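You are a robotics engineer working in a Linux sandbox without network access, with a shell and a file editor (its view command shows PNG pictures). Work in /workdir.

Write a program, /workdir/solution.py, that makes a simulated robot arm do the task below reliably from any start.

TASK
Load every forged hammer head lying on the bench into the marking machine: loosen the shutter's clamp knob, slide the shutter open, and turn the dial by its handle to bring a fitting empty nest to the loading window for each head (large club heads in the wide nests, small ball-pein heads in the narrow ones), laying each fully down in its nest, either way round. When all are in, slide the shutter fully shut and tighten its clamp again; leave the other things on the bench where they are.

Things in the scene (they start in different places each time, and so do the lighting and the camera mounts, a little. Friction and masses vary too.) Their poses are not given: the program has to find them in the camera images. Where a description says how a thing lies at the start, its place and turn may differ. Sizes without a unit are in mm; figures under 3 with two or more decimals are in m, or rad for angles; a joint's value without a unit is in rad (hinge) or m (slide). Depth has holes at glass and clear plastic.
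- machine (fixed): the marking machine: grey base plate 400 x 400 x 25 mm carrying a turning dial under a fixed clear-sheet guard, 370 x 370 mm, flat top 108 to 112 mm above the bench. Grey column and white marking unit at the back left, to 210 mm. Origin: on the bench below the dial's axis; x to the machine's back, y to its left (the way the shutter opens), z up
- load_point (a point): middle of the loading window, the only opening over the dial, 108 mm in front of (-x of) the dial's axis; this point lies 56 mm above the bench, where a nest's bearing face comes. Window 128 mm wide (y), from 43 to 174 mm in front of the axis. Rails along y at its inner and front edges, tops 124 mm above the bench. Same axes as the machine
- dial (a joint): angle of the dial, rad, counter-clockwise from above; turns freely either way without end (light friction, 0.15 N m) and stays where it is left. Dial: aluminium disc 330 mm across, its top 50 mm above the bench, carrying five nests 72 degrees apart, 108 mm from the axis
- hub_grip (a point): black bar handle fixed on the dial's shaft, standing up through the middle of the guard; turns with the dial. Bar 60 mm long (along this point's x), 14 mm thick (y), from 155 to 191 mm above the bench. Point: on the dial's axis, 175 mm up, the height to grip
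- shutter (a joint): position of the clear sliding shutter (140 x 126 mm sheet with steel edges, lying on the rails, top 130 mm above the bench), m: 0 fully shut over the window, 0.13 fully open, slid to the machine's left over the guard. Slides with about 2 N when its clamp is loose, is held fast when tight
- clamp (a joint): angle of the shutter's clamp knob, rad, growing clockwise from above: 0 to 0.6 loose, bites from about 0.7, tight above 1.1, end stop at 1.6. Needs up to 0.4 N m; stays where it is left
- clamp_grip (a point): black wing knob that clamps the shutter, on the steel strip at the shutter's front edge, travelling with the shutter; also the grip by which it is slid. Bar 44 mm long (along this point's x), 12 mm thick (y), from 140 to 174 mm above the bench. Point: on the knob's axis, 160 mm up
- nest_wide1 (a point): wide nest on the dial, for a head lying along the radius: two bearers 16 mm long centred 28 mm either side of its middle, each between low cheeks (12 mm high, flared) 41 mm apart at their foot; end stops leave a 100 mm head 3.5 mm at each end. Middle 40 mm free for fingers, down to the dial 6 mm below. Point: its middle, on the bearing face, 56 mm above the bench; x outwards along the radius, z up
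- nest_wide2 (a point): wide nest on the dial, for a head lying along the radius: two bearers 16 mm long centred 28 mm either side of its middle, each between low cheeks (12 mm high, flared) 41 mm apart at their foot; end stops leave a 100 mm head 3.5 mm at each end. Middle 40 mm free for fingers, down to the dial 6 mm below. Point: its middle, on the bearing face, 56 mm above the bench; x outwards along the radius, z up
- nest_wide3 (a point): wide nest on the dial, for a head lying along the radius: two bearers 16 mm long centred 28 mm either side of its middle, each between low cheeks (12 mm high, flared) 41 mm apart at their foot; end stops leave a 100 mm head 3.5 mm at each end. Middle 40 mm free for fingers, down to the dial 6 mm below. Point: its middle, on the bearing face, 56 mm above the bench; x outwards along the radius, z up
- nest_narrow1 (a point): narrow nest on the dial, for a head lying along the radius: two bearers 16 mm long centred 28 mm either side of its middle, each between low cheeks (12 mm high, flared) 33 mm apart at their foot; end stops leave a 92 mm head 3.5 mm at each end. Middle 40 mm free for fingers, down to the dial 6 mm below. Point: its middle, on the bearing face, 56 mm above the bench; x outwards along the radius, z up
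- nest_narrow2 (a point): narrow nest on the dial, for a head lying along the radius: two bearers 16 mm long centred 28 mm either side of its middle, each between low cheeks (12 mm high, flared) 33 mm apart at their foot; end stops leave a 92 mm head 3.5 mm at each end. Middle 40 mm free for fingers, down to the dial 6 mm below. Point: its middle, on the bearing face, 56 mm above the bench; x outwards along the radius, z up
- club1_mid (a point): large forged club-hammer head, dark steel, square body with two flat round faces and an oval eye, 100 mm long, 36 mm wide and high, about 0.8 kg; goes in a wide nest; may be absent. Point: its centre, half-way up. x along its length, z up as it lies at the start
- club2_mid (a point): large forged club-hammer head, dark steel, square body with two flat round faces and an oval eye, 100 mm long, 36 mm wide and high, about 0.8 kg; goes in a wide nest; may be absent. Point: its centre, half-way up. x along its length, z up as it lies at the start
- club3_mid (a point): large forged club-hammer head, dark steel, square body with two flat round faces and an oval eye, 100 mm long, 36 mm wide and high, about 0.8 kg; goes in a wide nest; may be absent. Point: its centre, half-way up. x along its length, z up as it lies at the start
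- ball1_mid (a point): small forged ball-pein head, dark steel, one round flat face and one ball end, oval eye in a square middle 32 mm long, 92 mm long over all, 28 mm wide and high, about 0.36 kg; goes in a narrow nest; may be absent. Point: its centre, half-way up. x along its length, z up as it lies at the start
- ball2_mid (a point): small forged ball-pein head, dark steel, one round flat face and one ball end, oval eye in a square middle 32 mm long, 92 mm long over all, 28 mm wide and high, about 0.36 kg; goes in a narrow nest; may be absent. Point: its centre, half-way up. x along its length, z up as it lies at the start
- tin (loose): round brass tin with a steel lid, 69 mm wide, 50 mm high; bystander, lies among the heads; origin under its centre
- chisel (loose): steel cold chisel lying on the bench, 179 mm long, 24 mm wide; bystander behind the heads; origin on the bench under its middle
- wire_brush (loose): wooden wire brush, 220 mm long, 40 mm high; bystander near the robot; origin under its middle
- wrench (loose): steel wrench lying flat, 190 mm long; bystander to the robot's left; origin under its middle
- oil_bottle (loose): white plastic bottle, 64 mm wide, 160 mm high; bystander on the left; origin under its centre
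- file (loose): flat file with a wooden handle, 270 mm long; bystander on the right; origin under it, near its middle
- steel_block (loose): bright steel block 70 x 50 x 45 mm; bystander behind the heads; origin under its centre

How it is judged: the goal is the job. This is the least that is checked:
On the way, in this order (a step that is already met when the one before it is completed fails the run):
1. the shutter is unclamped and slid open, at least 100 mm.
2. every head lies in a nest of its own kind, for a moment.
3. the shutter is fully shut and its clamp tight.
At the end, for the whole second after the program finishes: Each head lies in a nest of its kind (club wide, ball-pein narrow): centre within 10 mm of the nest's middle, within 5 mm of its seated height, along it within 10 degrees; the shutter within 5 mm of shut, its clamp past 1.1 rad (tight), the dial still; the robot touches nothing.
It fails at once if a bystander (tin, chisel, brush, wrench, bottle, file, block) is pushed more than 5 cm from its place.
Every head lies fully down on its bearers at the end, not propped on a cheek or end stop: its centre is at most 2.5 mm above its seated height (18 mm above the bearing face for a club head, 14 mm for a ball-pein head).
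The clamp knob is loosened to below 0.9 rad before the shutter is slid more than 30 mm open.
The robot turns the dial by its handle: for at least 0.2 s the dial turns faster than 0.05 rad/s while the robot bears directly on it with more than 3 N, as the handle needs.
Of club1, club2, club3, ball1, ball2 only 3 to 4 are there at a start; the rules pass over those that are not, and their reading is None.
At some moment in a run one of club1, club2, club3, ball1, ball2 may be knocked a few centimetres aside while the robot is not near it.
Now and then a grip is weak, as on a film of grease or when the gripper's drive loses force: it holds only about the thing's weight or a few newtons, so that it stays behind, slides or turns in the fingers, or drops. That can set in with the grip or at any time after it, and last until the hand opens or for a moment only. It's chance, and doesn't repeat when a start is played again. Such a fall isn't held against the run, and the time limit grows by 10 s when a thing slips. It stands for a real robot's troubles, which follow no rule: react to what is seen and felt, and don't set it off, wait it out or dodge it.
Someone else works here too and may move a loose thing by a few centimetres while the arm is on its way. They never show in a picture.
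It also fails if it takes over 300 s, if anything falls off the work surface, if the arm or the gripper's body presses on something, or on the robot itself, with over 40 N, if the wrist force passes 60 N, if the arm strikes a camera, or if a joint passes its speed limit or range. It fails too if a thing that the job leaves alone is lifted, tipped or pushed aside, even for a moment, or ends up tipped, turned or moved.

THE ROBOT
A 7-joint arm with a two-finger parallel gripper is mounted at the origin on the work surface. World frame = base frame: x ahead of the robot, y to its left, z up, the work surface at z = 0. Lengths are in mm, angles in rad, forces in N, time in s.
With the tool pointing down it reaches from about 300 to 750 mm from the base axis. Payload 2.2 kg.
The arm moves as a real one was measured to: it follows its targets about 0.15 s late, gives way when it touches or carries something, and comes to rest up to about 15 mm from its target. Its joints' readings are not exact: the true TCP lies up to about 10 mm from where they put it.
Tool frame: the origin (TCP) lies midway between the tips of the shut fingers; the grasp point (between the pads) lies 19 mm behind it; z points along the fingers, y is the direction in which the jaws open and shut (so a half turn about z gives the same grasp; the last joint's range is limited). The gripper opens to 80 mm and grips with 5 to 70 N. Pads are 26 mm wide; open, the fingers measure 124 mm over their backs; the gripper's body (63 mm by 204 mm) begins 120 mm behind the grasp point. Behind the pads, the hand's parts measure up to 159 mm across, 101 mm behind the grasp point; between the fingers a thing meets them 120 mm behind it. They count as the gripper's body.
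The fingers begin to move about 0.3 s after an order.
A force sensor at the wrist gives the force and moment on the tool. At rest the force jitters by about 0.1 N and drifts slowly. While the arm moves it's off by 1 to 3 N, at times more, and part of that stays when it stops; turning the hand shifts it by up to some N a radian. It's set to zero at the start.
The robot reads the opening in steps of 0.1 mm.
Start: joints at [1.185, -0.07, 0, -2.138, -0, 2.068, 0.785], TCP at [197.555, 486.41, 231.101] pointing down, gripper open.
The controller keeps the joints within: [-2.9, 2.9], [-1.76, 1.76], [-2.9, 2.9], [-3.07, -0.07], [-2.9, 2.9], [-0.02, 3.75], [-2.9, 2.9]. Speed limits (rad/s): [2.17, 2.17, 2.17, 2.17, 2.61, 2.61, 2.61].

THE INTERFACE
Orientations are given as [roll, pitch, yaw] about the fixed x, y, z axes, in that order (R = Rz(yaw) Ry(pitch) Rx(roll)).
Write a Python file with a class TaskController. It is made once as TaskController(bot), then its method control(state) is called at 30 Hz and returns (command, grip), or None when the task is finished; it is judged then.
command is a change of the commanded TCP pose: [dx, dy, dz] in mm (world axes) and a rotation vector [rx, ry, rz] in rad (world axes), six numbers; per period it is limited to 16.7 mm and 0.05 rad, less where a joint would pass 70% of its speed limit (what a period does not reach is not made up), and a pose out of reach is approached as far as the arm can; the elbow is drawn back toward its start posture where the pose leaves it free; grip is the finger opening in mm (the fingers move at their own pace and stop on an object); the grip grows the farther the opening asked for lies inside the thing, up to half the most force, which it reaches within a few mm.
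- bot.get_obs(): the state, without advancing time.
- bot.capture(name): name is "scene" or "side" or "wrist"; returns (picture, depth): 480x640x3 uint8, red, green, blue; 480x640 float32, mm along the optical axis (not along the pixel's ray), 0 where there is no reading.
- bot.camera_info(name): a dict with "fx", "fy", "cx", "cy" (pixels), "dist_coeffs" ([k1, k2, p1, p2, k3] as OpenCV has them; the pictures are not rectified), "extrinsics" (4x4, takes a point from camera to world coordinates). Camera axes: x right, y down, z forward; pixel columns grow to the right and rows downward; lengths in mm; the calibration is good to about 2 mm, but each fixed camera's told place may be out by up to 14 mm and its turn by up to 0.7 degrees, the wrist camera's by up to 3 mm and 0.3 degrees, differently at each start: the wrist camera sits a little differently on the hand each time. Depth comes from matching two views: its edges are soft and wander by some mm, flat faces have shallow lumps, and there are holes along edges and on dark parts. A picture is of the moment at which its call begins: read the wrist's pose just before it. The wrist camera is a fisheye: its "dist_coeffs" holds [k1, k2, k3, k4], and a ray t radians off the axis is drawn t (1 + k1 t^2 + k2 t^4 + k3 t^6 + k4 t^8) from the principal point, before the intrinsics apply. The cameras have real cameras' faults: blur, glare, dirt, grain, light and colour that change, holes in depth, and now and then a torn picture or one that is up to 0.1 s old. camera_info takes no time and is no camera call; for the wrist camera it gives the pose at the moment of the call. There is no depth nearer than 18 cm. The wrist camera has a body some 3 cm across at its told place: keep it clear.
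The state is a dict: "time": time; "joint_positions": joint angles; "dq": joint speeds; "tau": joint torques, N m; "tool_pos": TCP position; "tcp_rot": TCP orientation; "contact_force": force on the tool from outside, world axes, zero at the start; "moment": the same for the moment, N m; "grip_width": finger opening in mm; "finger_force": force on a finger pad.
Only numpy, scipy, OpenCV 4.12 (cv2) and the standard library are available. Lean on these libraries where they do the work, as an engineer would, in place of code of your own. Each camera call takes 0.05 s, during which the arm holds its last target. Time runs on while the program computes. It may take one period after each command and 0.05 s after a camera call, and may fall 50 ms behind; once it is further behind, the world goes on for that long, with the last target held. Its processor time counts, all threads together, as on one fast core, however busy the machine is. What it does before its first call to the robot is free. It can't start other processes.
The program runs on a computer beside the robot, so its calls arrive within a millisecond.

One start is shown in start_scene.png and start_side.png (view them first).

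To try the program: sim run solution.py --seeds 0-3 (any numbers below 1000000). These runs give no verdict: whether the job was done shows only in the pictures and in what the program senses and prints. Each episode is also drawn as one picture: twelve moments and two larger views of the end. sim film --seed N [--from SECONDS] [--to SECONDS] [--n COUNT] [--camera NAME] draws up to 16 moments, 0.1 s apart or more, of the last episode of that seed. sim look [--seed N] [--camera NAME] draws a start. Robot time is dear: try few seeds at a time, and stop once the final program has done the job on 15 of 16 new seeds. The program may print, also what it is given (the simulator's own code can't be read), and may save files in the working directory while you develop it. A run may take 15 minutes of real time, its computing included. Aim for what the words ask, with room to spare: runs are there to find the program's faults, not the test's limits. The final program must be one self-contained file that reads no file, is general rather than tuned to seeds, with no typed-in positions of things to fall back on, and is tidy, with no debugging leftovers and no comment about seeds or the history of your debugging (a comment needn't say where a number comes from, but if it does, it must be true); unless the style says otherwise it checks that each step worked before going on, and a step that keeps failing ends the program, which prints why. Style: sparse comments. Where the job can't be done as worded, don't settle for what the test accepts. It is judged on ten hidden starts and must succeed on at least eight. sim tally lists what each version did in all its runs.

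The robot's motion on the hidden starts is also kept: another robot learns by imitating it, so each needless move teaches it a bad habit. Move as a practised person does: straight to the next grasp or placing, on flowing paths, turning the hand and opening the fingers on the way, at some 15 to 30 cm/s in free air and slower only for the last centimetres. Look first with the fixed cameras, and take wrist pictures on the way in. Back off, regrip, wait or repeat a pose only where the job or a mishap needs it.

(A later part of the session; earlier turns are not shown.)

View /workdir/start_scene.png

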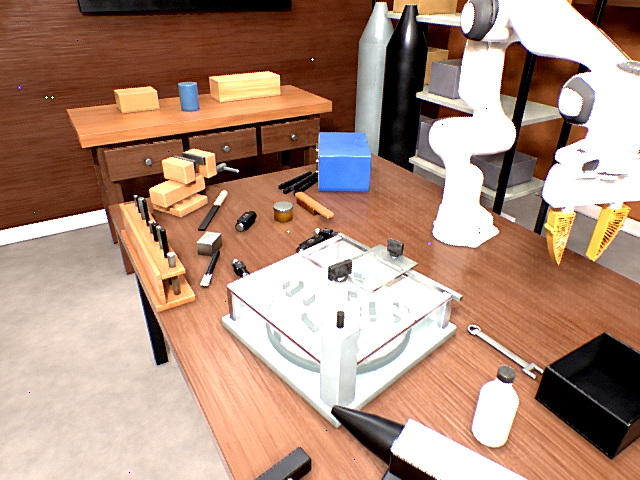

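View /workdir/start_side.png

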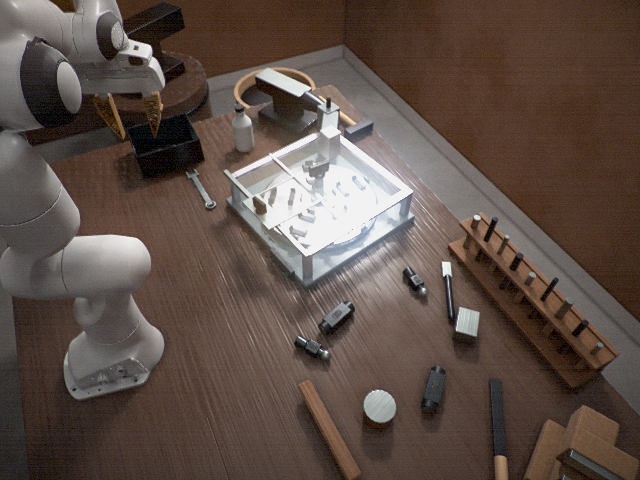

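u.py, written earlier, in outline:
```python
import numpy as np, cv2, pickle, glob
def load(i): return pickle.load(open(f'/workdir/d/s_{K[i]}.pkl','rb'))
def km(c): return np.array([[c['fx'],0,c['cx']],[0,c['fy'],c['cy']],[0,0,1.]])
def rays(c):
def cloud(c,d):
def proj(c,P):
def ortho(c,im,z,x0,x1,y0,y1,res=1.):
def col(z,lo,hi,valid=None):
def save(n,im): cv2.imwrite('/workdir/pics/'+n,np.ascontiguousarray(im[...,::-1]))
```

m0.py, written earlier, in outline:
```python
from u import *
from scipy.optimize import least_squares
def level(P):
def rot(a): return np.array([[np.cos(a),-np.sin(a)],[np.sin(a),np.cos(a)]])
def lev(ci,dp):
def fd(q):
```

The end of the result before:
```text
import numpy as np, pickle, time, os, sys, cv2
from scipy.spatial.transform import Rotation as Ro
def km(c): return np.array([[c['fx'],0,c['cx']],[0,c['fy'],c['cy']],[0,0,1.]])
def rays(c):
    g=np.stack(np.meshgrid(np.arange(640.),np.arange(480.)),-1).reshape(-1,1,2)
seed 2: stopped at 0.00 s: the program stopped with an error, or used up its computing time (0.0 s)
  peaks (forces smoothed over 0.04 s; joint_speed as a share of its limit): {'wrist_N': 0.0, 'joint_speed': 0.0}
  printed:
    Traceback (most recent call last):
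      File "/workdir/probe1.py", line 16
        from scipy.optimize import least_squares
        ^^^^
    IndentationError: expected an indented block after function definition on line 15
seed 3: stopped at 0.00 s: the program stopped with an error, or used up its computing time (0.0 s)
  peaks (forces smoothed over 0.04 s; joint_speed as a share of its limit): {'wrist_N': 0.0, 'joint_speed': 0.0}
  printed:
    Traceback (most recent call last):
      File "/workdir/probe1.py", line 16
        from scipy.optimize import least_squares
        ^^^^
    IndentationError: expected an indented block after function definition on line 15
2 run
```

```bash
cd /workdir; sed -i "15a\    E=np.array(c['extrinsics']); return (rays(c)*d[...,None])@E[:3,:3].T+E[:3,3]\ndef unused(): pass" probe1.py; sed -n 12,20p probe1.py
```

```text
    return np.c_[u,np.ones(len(u))].reshape(480,640,3)
def cloud(c,d):
    E=np.array(c['extrinsics']); return (rays(c)*d[...,None])@E[:3,:3].T+E[:3,3]
def proj(c,P):
    E=np.array(c['extrinsics']); return (rays(c)*d[...,None])@E[:3,:3].T+E[:3,3]
def unused(): pass
from scipy.optimize import least_squares
def level(P):
    s=P[(abs(P[:,2])<35)&(P[:,0]>150)&(P[:,0]<800)&(abs(P[:,1])<600)][::7]
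```

```bash
cd /workdir; sed -i 15,17d probe1.py; python3 -m py_compile probe1.py && sim run probe1.py --seeds 2-3
```

```text
seed 2: ran (30.89 s, 0.09 s of it while the program computed)
  peaks (forces smoothed over 0.04 s; joint_speed as a share of its limit): {'wrist_N': 1.2, 'joint_speed': 0.57}; upsets: ['club1 was moved 19 mm at 23.2 s']
  printed:
    2.9917 [383.  204.9 240. ] [ 5.   0.7 -1.5] [-0.0073 -0.0155 -0.0104] [ 0.2 -0.2  0. ]
    5.4417 [383.  204.9 195. ] [-2.9 -3.6  0.6] [-0.0209  0.0096 -0.0096] [0.  0.1 0.2]
    7.8417 [383.  204.9 195. ] [-2.7 -4.   0.5] [-0.0183  0.012   0.0416] [-0.5 -0.2 -0. ]
    9.7417 [466.6 219.9 215. ] [ 2.7  1.1 -4.3] [ 0.0032 -0.0209  0.0396] [-0.2 -0.4  0. ]
    11.6417 [572.9 239.1 225. ] [ 2.3  1.6 -3.9] [ 0.0021 -0.0207  0.0005] [-0.2 -0.1  0.1]
    14.0417 [572.9 239.1 225. ] [ 1.3  4.  -3.6] [ 0.0177 -0.0138 -0.124 ] [ 0.1  0.  -0. ]
    16.4417 [572.9 239.1 225. ] [-0.3  3.6 -3.7] [ 0.0177 -0.0078 -0.2445] [-0.2  0.5  0. ]
    18.3417 [466.6 219.9 215. ] [-2.3 -4.  -2. ] [-0.0285  0.0164 -0.2374] [0.  0.4 0.1]
    22.2417 [ 500. -250.  200.] [-3.  -1.3 -2.4] [-0.0121 -0.0007  0.2355] [-0.  -0.3  0.1]
    24.1417 [ 500. -250.  110.] [-3.7 -1.1 -2.9] [0.0016 0.0229 0.2296] [-0.2 -0.2  0.4]
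    26.5917 [ 500. -250.  110.] [-3.9 -1.7 -2.8] [-1.000e-04  2.340e-02  2.358e-01] [-0.4 -0.2  0.2]
    29.4917 [ 500. -250.   70.] [-2.6  3.1 -0.3] [ 0.014   0.0162 -0.0913] [ 0.1 -0.1  0.2]
seed 3: ran (31.06 s, 0.26 s of it while the program computed)
  peaks (forces smoothed over 0.04 s; joint_speed as a share of its limit): {'wrist_N': 1.32, 'joint_speed': 0.57}; upsets: ['club1 was moved 25 mm at 22.9 s']
  printed:
    3.0667 [416.5 113.2 240. ] [-1.5 -1.6 -2.4] [-0.0075 -0.011  -0.0093] [-0.  -0.1 -0.1]
    5.5167 [416.5 113.2 195. ] [-4.  -2.9  0.5] [-0.0177  0.0151 -0.0098] [-0.2  0.3 -0.2]
    7.9167 [416.5 113.2 195. ] [-3.6 -3.2  0.6] [-0.0137  0.016   0.0416] [-0.1 -0.3 -0.3]
    9.8167 [497.8 137.9 215. ] [ 3.6 -1.1 -4.2] [-0.004  -0.0227  0.0402] [-0.  -0.3 -0.2]
    11.7167 [601.1 169.4 225. ] [ 3.3 -1.3 -3.8] [ 0.0018 -0.0206  0.0376] [-0.1 -0.1 -0.3]
    14.1167 [601.1 169.4 225. ] [ 1.5  3.8 -3.5] [ 0.0163 -0.015  -0.124 ] [-0.   0.1 -0.2]
    16.5167 [601.1 169.4 225. ] [-0.   3.1 -3.6] [ 0.0157 -0.0094 -0.2444] [-0.4 -0.2 -0.2]
    18.4167 [497.8 137.9 215. ] [-3.2 -3.8 -2.1] [-0.0263  0.0215 -0.2377] [-0.3 -0.1 -0. ]
    22.3167 [ 500. -250.  200.] [-4.4 -0.7 -2.2] [-0.0091  0.0049  0.3141] [ 0.2 -0.1 -0.1]
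    24.2167 [ 500. -250.  110.] [-3.8 -1.2 -2.9] [0.0023 0.023  0.3093] [ 0.  -0.2 -0.3]
    26.6667 [ 500. -250.  110.] [-3.9 -1.7 -2.7] [0.001  0.0233 0.3145] [ 0.  -0.3 -0.2]
    29.5667 [ 500. -250.   70.] [-2.6  3.2 -0.3] [ 0.0149  0.0158 -0.0127] [ 0.3  0.1 -0.1]
seed 2 drawn, picture: /workdir/pics/film_10_2.png
seed 3 drawn, picture: /workdir/pics/film_10_3.png
2 run
```

```bash
cd /workdir; python3 -c "
from u import *
for n,k in (('a',2),('b',3)):
  M,log,pics=pickle.load(open(f'd/p1_{K[k]}.pkl','rb'))
  D={p[0]:p for p in pics}
  t=[D[x][3] for x in 'k1 k2 k3 w1 h1 h3 b1 b2 b4'.split()]
  save(n+'.png',np.vstack([np.hstack(t[i:i+3]) for i in (0,3,6)]))
t=[col(cloud(D[x][2],D[x][4])[...,2],-20,200,D[x][4]>0) for x in 'k1 k2 k3 w1 h1 h3 b1 b2 b4'.split()]
save('c.png',np.vstack([np.hstack(t[i:i+3]) for i in (0,3,6)]))
"
```

View /workdir/pics/a.png

View /workdir/pics/b.png

View /workdir/pics/c.png

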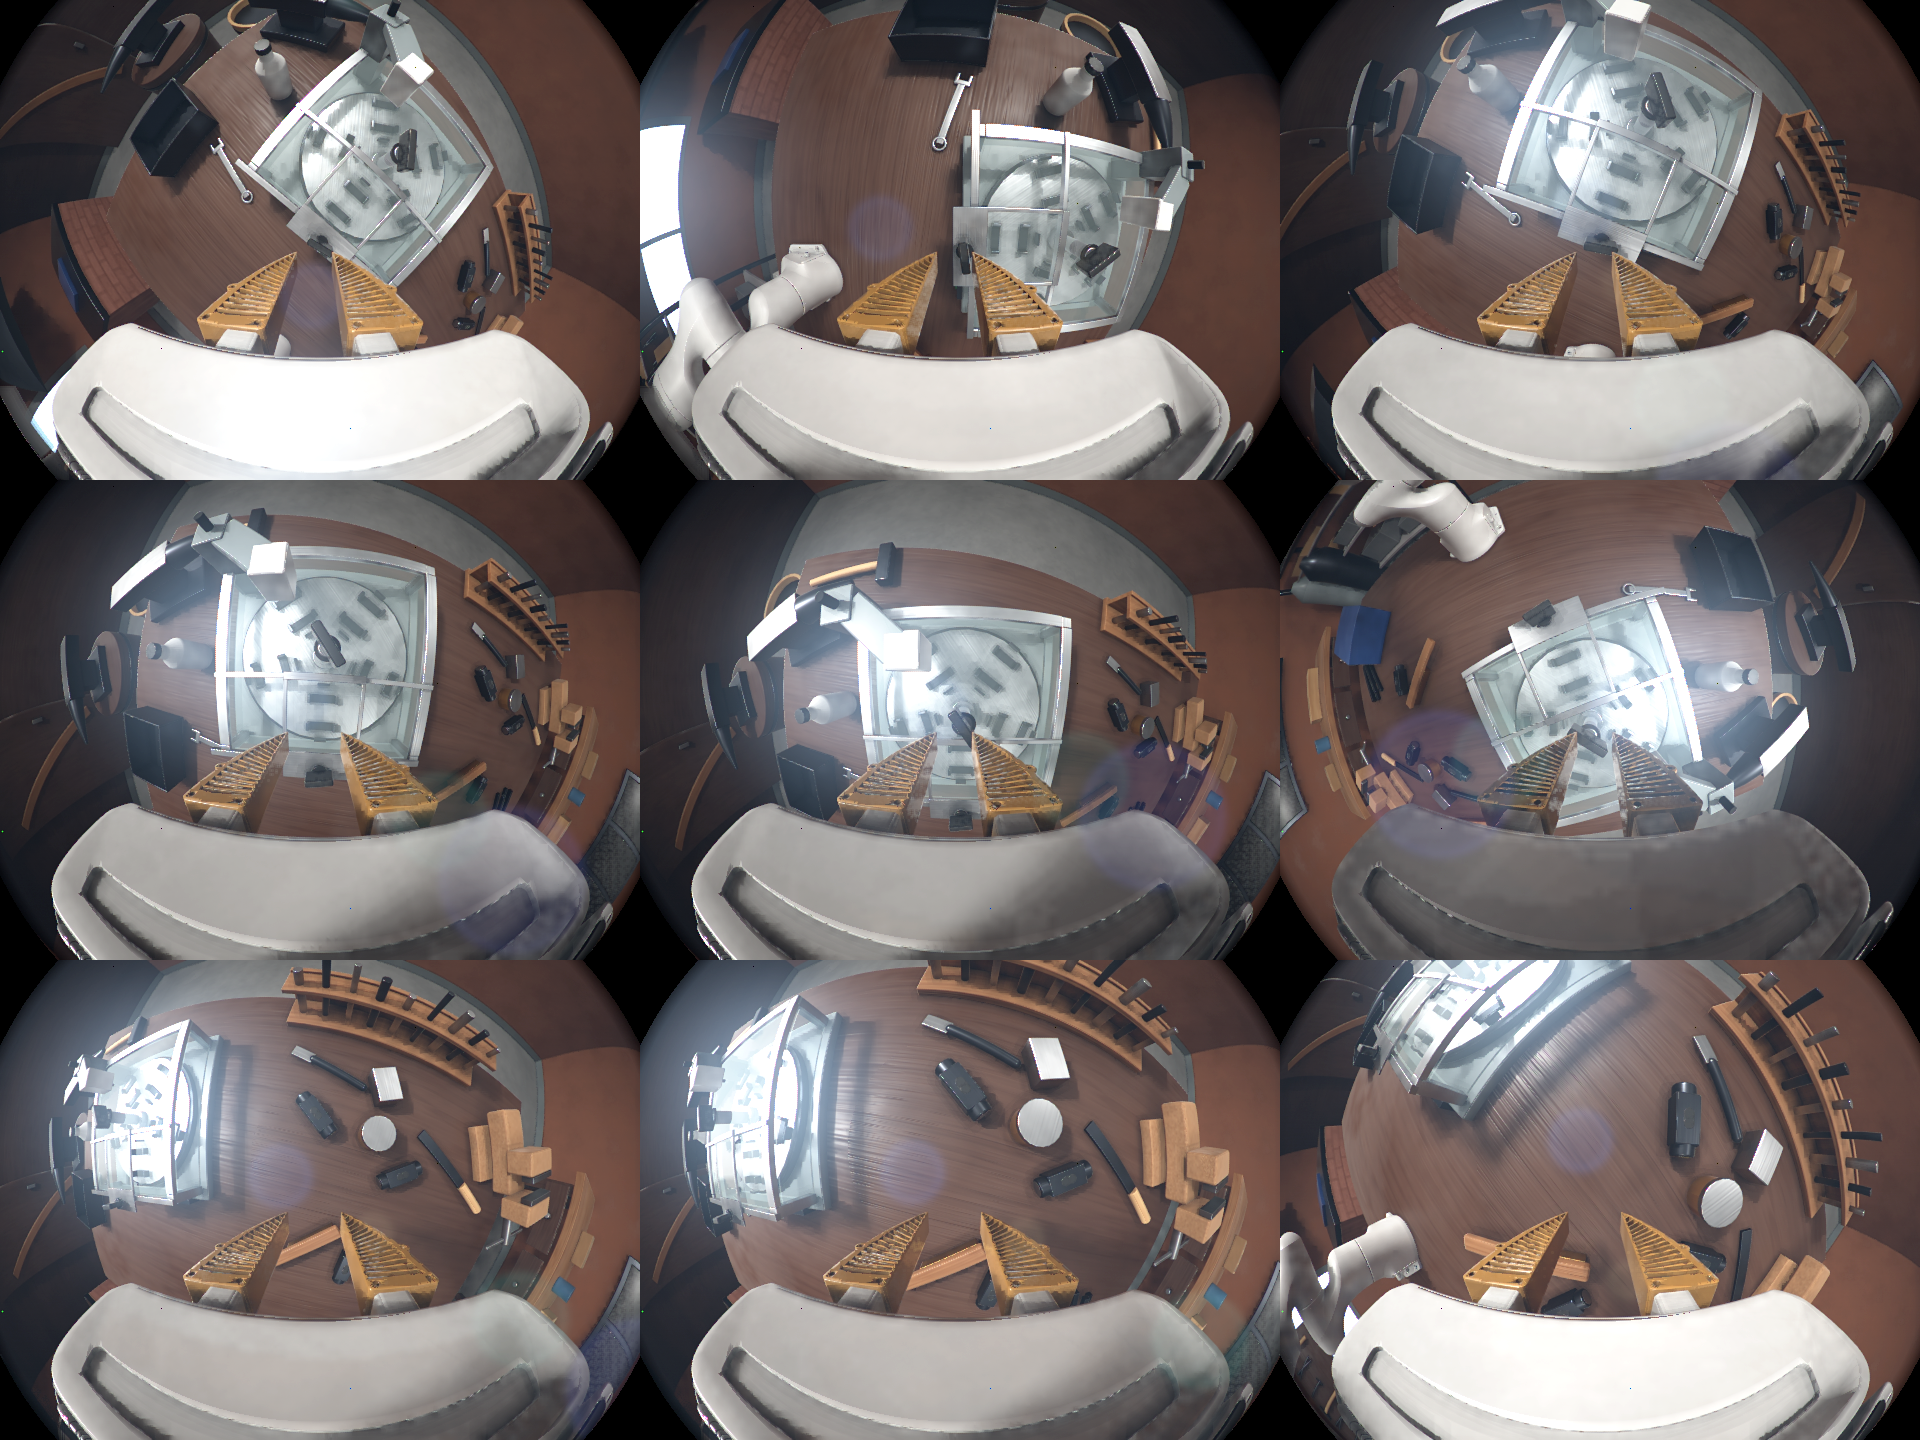

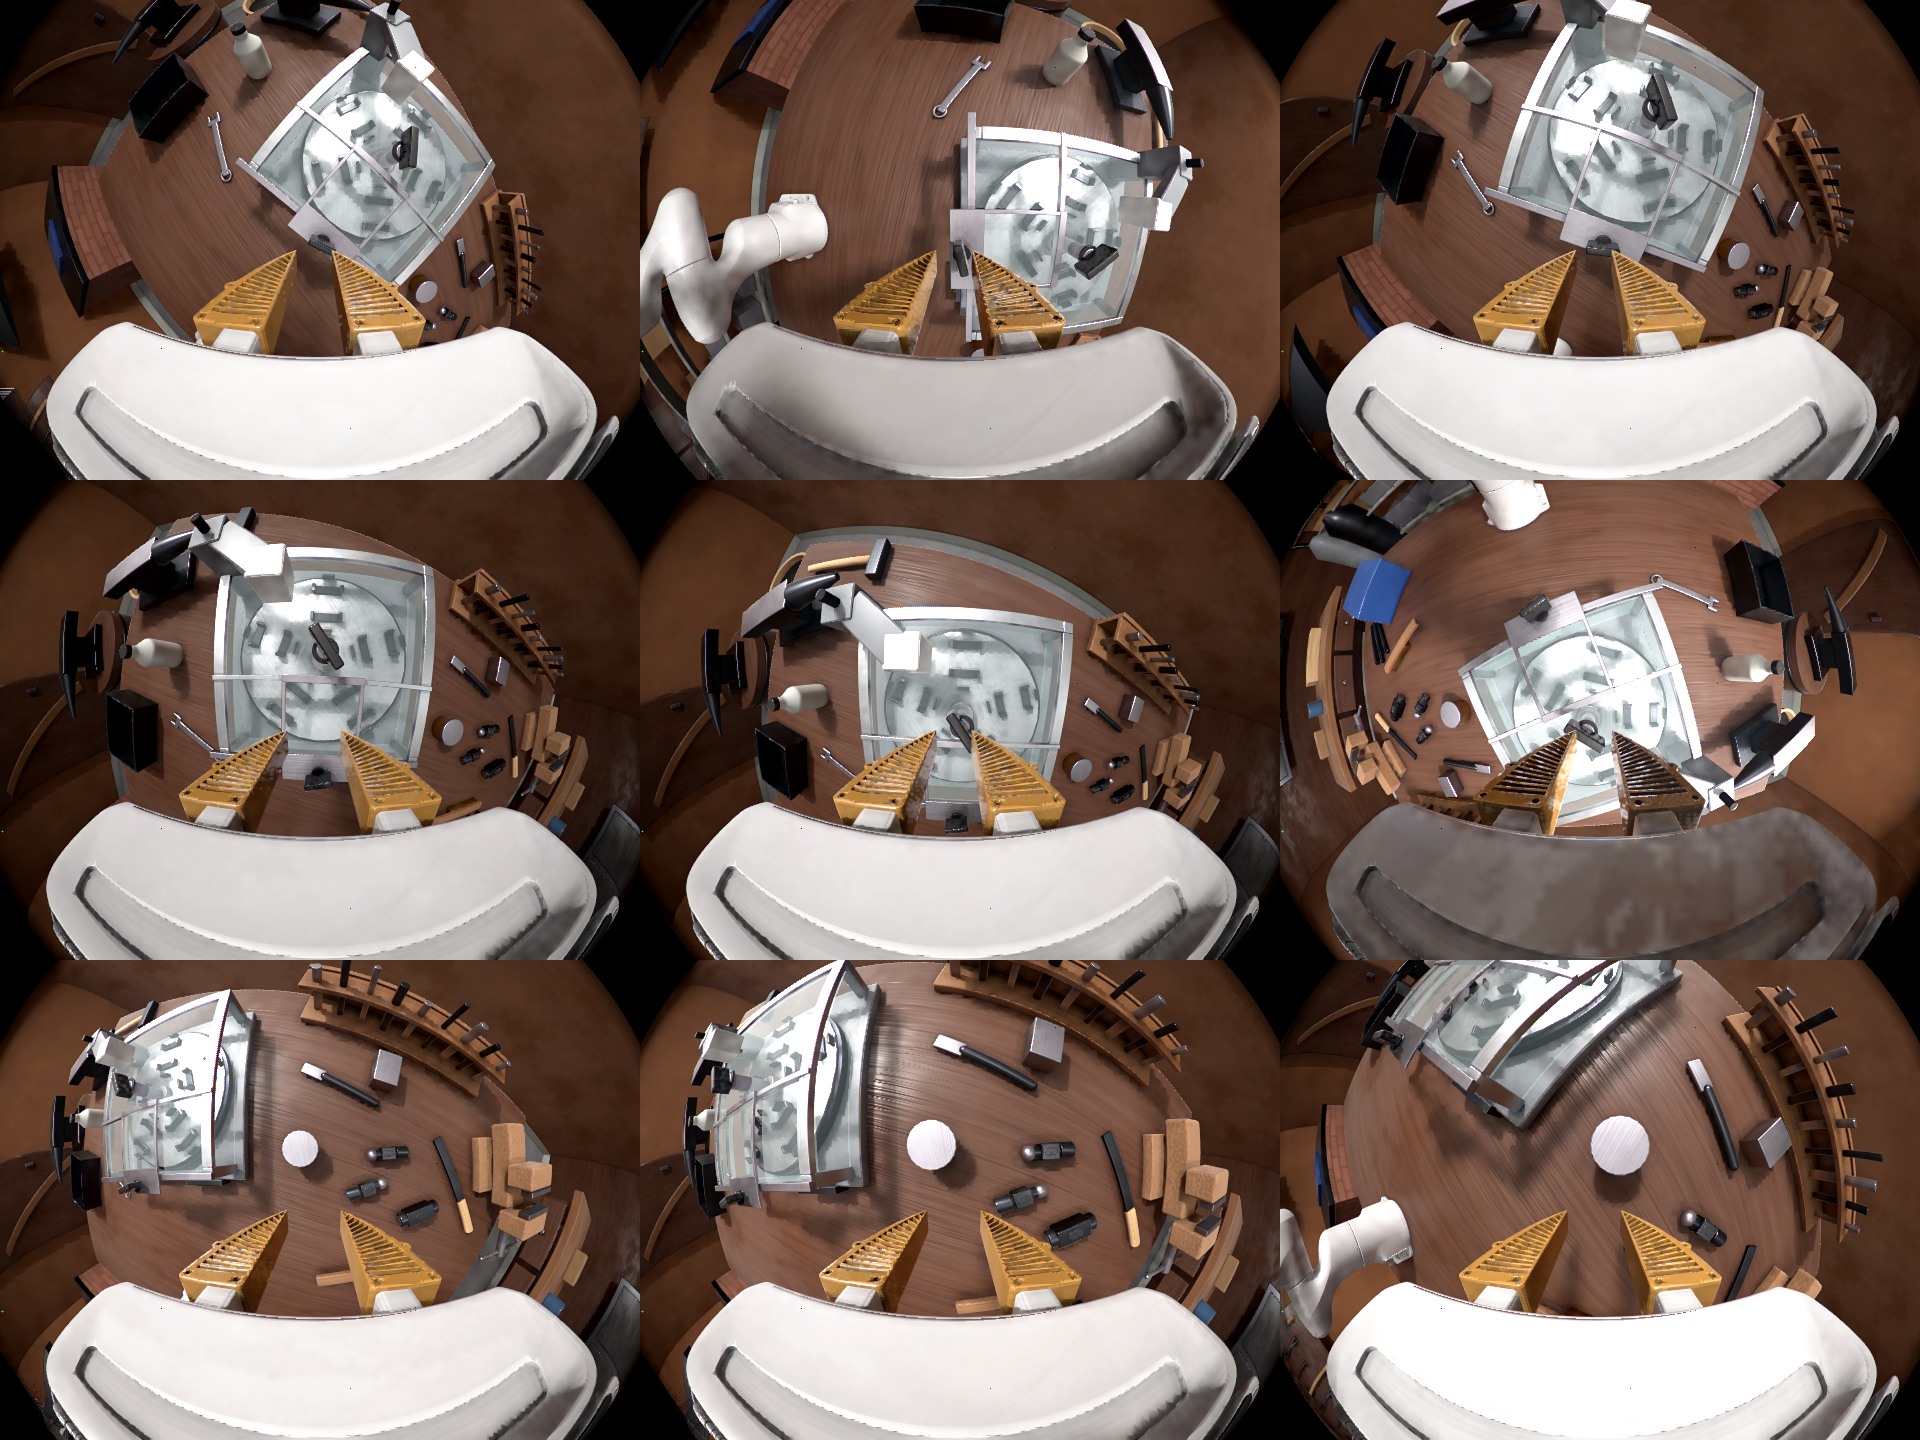

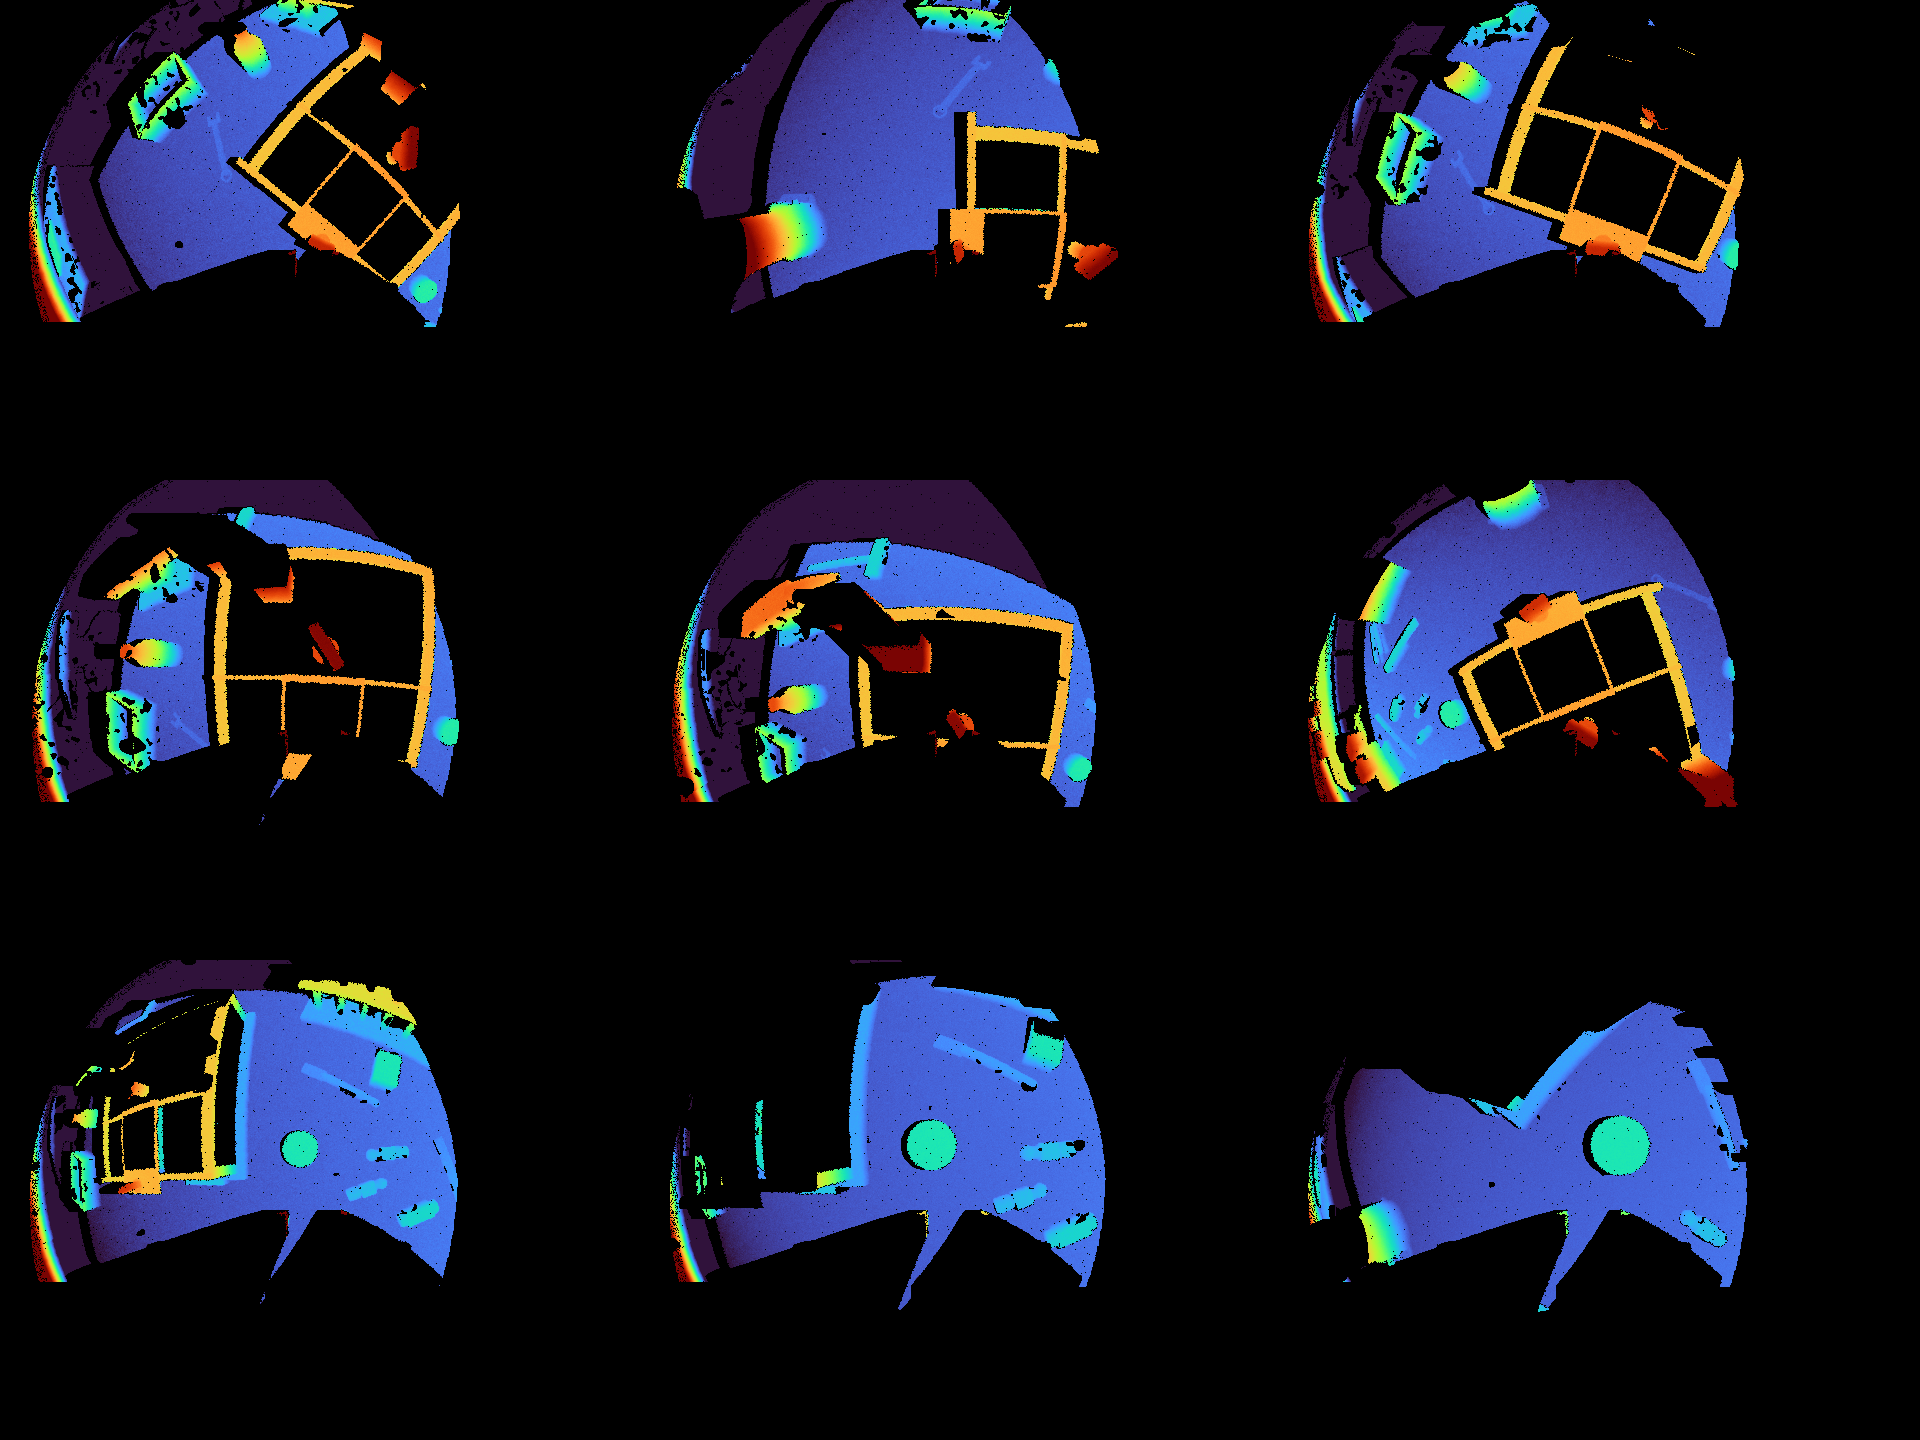

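```bash
cd /workdir; cat > m1.py <<'E'
from m0 import *
def mortho(c,im,M,z,r=200,res=.5,o=(0,0)):
    X,Y=np.meshgrid(np.arange(r,-r,-res)+o[0],np.arange(r,-r,-res)+o[1],indexing='ij')
    xy=np.stack([X,Y],-1)@rot(M[2]).T+M[:2]
    uv=proj(c,np.dstack([xy,X*0+z])).astype('f4')
    return cv2.remap(im,uv[...,0],uv[...,1],cv2.INTER_CUBIC)
if __name__=='__main__':
  rows=[]
  for k in (2,3):
    M,log,pics=pickle.load(open(f'd/p1_{K[k]}.pkl','rb'))
    for tag,st,ci,im,dp in pics:
        if tag in('side','scene'): continue
        P=cloud(ci,dp)[dp>0]; P=P[np.hypot(*(P[:,:2]-ci['extrinsics'][:2,3]).T)<400]
        out=[tag,(level(P)).round(4)]
        if tag[0]!='b':
            q=(P[:,:2]-M[:2])@rot(M[2]); ok=(P[:,2]>100)&(P[:,2]<140)&(fd(q)<15)&(abs(q[:,1])>80)
            p=least_squares(lambda p:fd((P[ok,:2]-p[:2])@rot(p[2])),M,loss='cauchy',f_scale=6,x_scale=[1,1,.005]).x
            out+=[(p-M).round(3),np.median(P[ok,2]).round(1)]
        print(*out)
        if tag=='w1': w=(ci,im,dp,p,P)
    ci,im,dp,p,P=w
    Q=P.copy(); Q[:,:2]=(P[:,:2]-p[:2])@rot(p[2]); H=hmap(Q,-200,200,-200,200,.5,3)
    rows.append(np.hstack([mortho(ci,im,p,60),col(H,100,200,H>-99)]))
  save('a.png',np.vstack(rows))
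E
python3 m1.py
```

View /workdir/pics/a.png

```text
k1 [ 2.4500e-02 -1.5000e-03 -5.8742e+00] [ 7.912 -7.684 -0.015] 126.9
k1 [ 2.4100e-02 -1.9000e-03 -5.6105e+00] [ 7.921 -7.407 -0.018] 127.2
k2 [ 2.6000e-02 -6.0000e-04 -6.5781e+00] [ 9.207 -8.649 -0.011] 126.7
k2 [ 2.6100e-02 -7.0000e-04 -6.5788e+00] [ 9.2   -8.055 -0.01 ] 126.9
k3 [ 2.3800e-02 -3.4000e-03 -5.0563e+00] [ 6.263 -7.672 -0.018] 126.9
k3 [ 2.4800e-02 -3.5000e-03 -5.3833e+00] [ 6.265 -7.475 -0.017] 126.9
w1 [ 2.4700e-02 -4.4000e-03 -6.8871e+00] [ 4.979 -6.479 -0.014] 127.1
w1 [ 2.2400e-02 -5.0000e-03 -5.5941e+00] [ 5.052 -6.58  -0.014] 127.1
h1 [ 2.4900e-02 -7.2000e-03 -8.2777e+00] [ 6.232 -5.244 -0.017] 127.0
h1 [ 2.4600e-02 -6.8000e-03 -8.1841e+00] [ 6.279 -5.494 -0.017] 126.9
h2 [ 2.6600e-02 -6.3000e-03 -9.6787e+00] [ 8.8   -9.95  -0.026] 123.4
h2 [ 2.6800e-02 -6.3000e-03 -9.7105e+00] [ 8.807 -9.984 -0.026] 123.1
h3 [ 2.66000e-02 -3.60000e-03 -1.01768e+01] [12.133 -6.484 -0.014] 123.0
h3 [ 2.6100e-02 -3.8000e-03 -9.9765e+00] [12.208 -6.618 -0.015] 123.0
w2 [ 2.6300e-02 -1.8000e-03 -8.3677e+00] [ 1.1851e+01 -6.9250e+00 -1.1000e-02] 124.4
w2 [ 2.5800e-02 -1.8000e-03 -8.2229e+00] [11.802 -6.424 -0.012] 124.6
b1 [ 0.0124 -0.0228 -8.0811]
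b1 [ 0.0124 -0.023  -8.0855]
b2 [ 0.0129 -0.0225 -8.3417]
b2 [ 0.0129 -0.0226 -8.3542]
b3 [ 0.0112 -0.0206 -7.0151]
b3 [ 0.0111 -0.0207 -6.9975]
b4 [ 0.0145 -0.0216 -9.1913]
b4 [ 0.0145 -0.0217 -9.1888]
k1 [ 0.0193 -0.0053 -2.7791] [ 4.982 -8.273 -0.012] 127.5
k1 [ 0.019  -0.005  -2.7592] [ 4.933 -8.277 -0.012] 127.4
k2 [ 0.0209 -0.0079 -3.3103] [ 4.695e+00 -9.549e+00 -9.000e-03] 126.2
k2 [ 0.0211 -0.008  -3.3355] [  4.589 -10.158  -0.011] 126.3
k3 [ 0.0193 -0.0056 -2.7291] [ 3.87  -8.018 -0.012] 127.8
k3 [ 0.0194 -0.0059 -2.748 ] [ 3.985 -8.179 -0.013] 127.7
w1 [ 0.0202 -0.0049 -4.2935] [ 2.807 -7.297 -0.009] 128.4
w1 [ 0.0194 -0.005  -3.8361] [ 2.684 -7.355 -0.009] 128.3
h1 [ 0.0213 -0.0067 -5.9986] [ 4.331 -6.031 -0.014] 128.3
h1 [ 0.0215 -0.0066 -6.1834] [ 4.106 -6.103 -0.012] 128.3
h2 [ 0.022  -0.0118 -5.3859] [ 6.423 -9.661 -0.02 ] 124.0
h2 [ 0.0216 -0.0102 -5.8604] [ 6.351 -9.64  -0.02 ] 124.0
h3 [ 0.0265 -0.0114 -8.4328] [ 7.927 -7.763 -0.015] 124.7
h3 [ 0.0267 -0.0113 -8.5099] [ 7.924 -7.735 -0.015] 124.7
w2 [ 0.0263 -0.0102 -6.8005] [ 6.72  -8.716 -0.01 ] 125.6
w2 [ 0.0267 -0.0101 -6.945 ] [ 6.722 -8.61  -0.01 ] 125.6
b1 [ 0.0097 -0.0193 -4.3869]
b1 [ 0.0095 -0.0192 -4.2242]
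b2 [ 0.0099 -0.0185 -4.3804]
b2 [ 0.01   -0.0185 -4.4271]
b3 [ 0.0136 -0.0167 -5.8042]
b3 [ 0.0138 -0.0169 -5.9621]
b4 [ 0.01   -0.0203 -5.0015]
b4 [ 0.0099 -0.0203 -5.0019]
```

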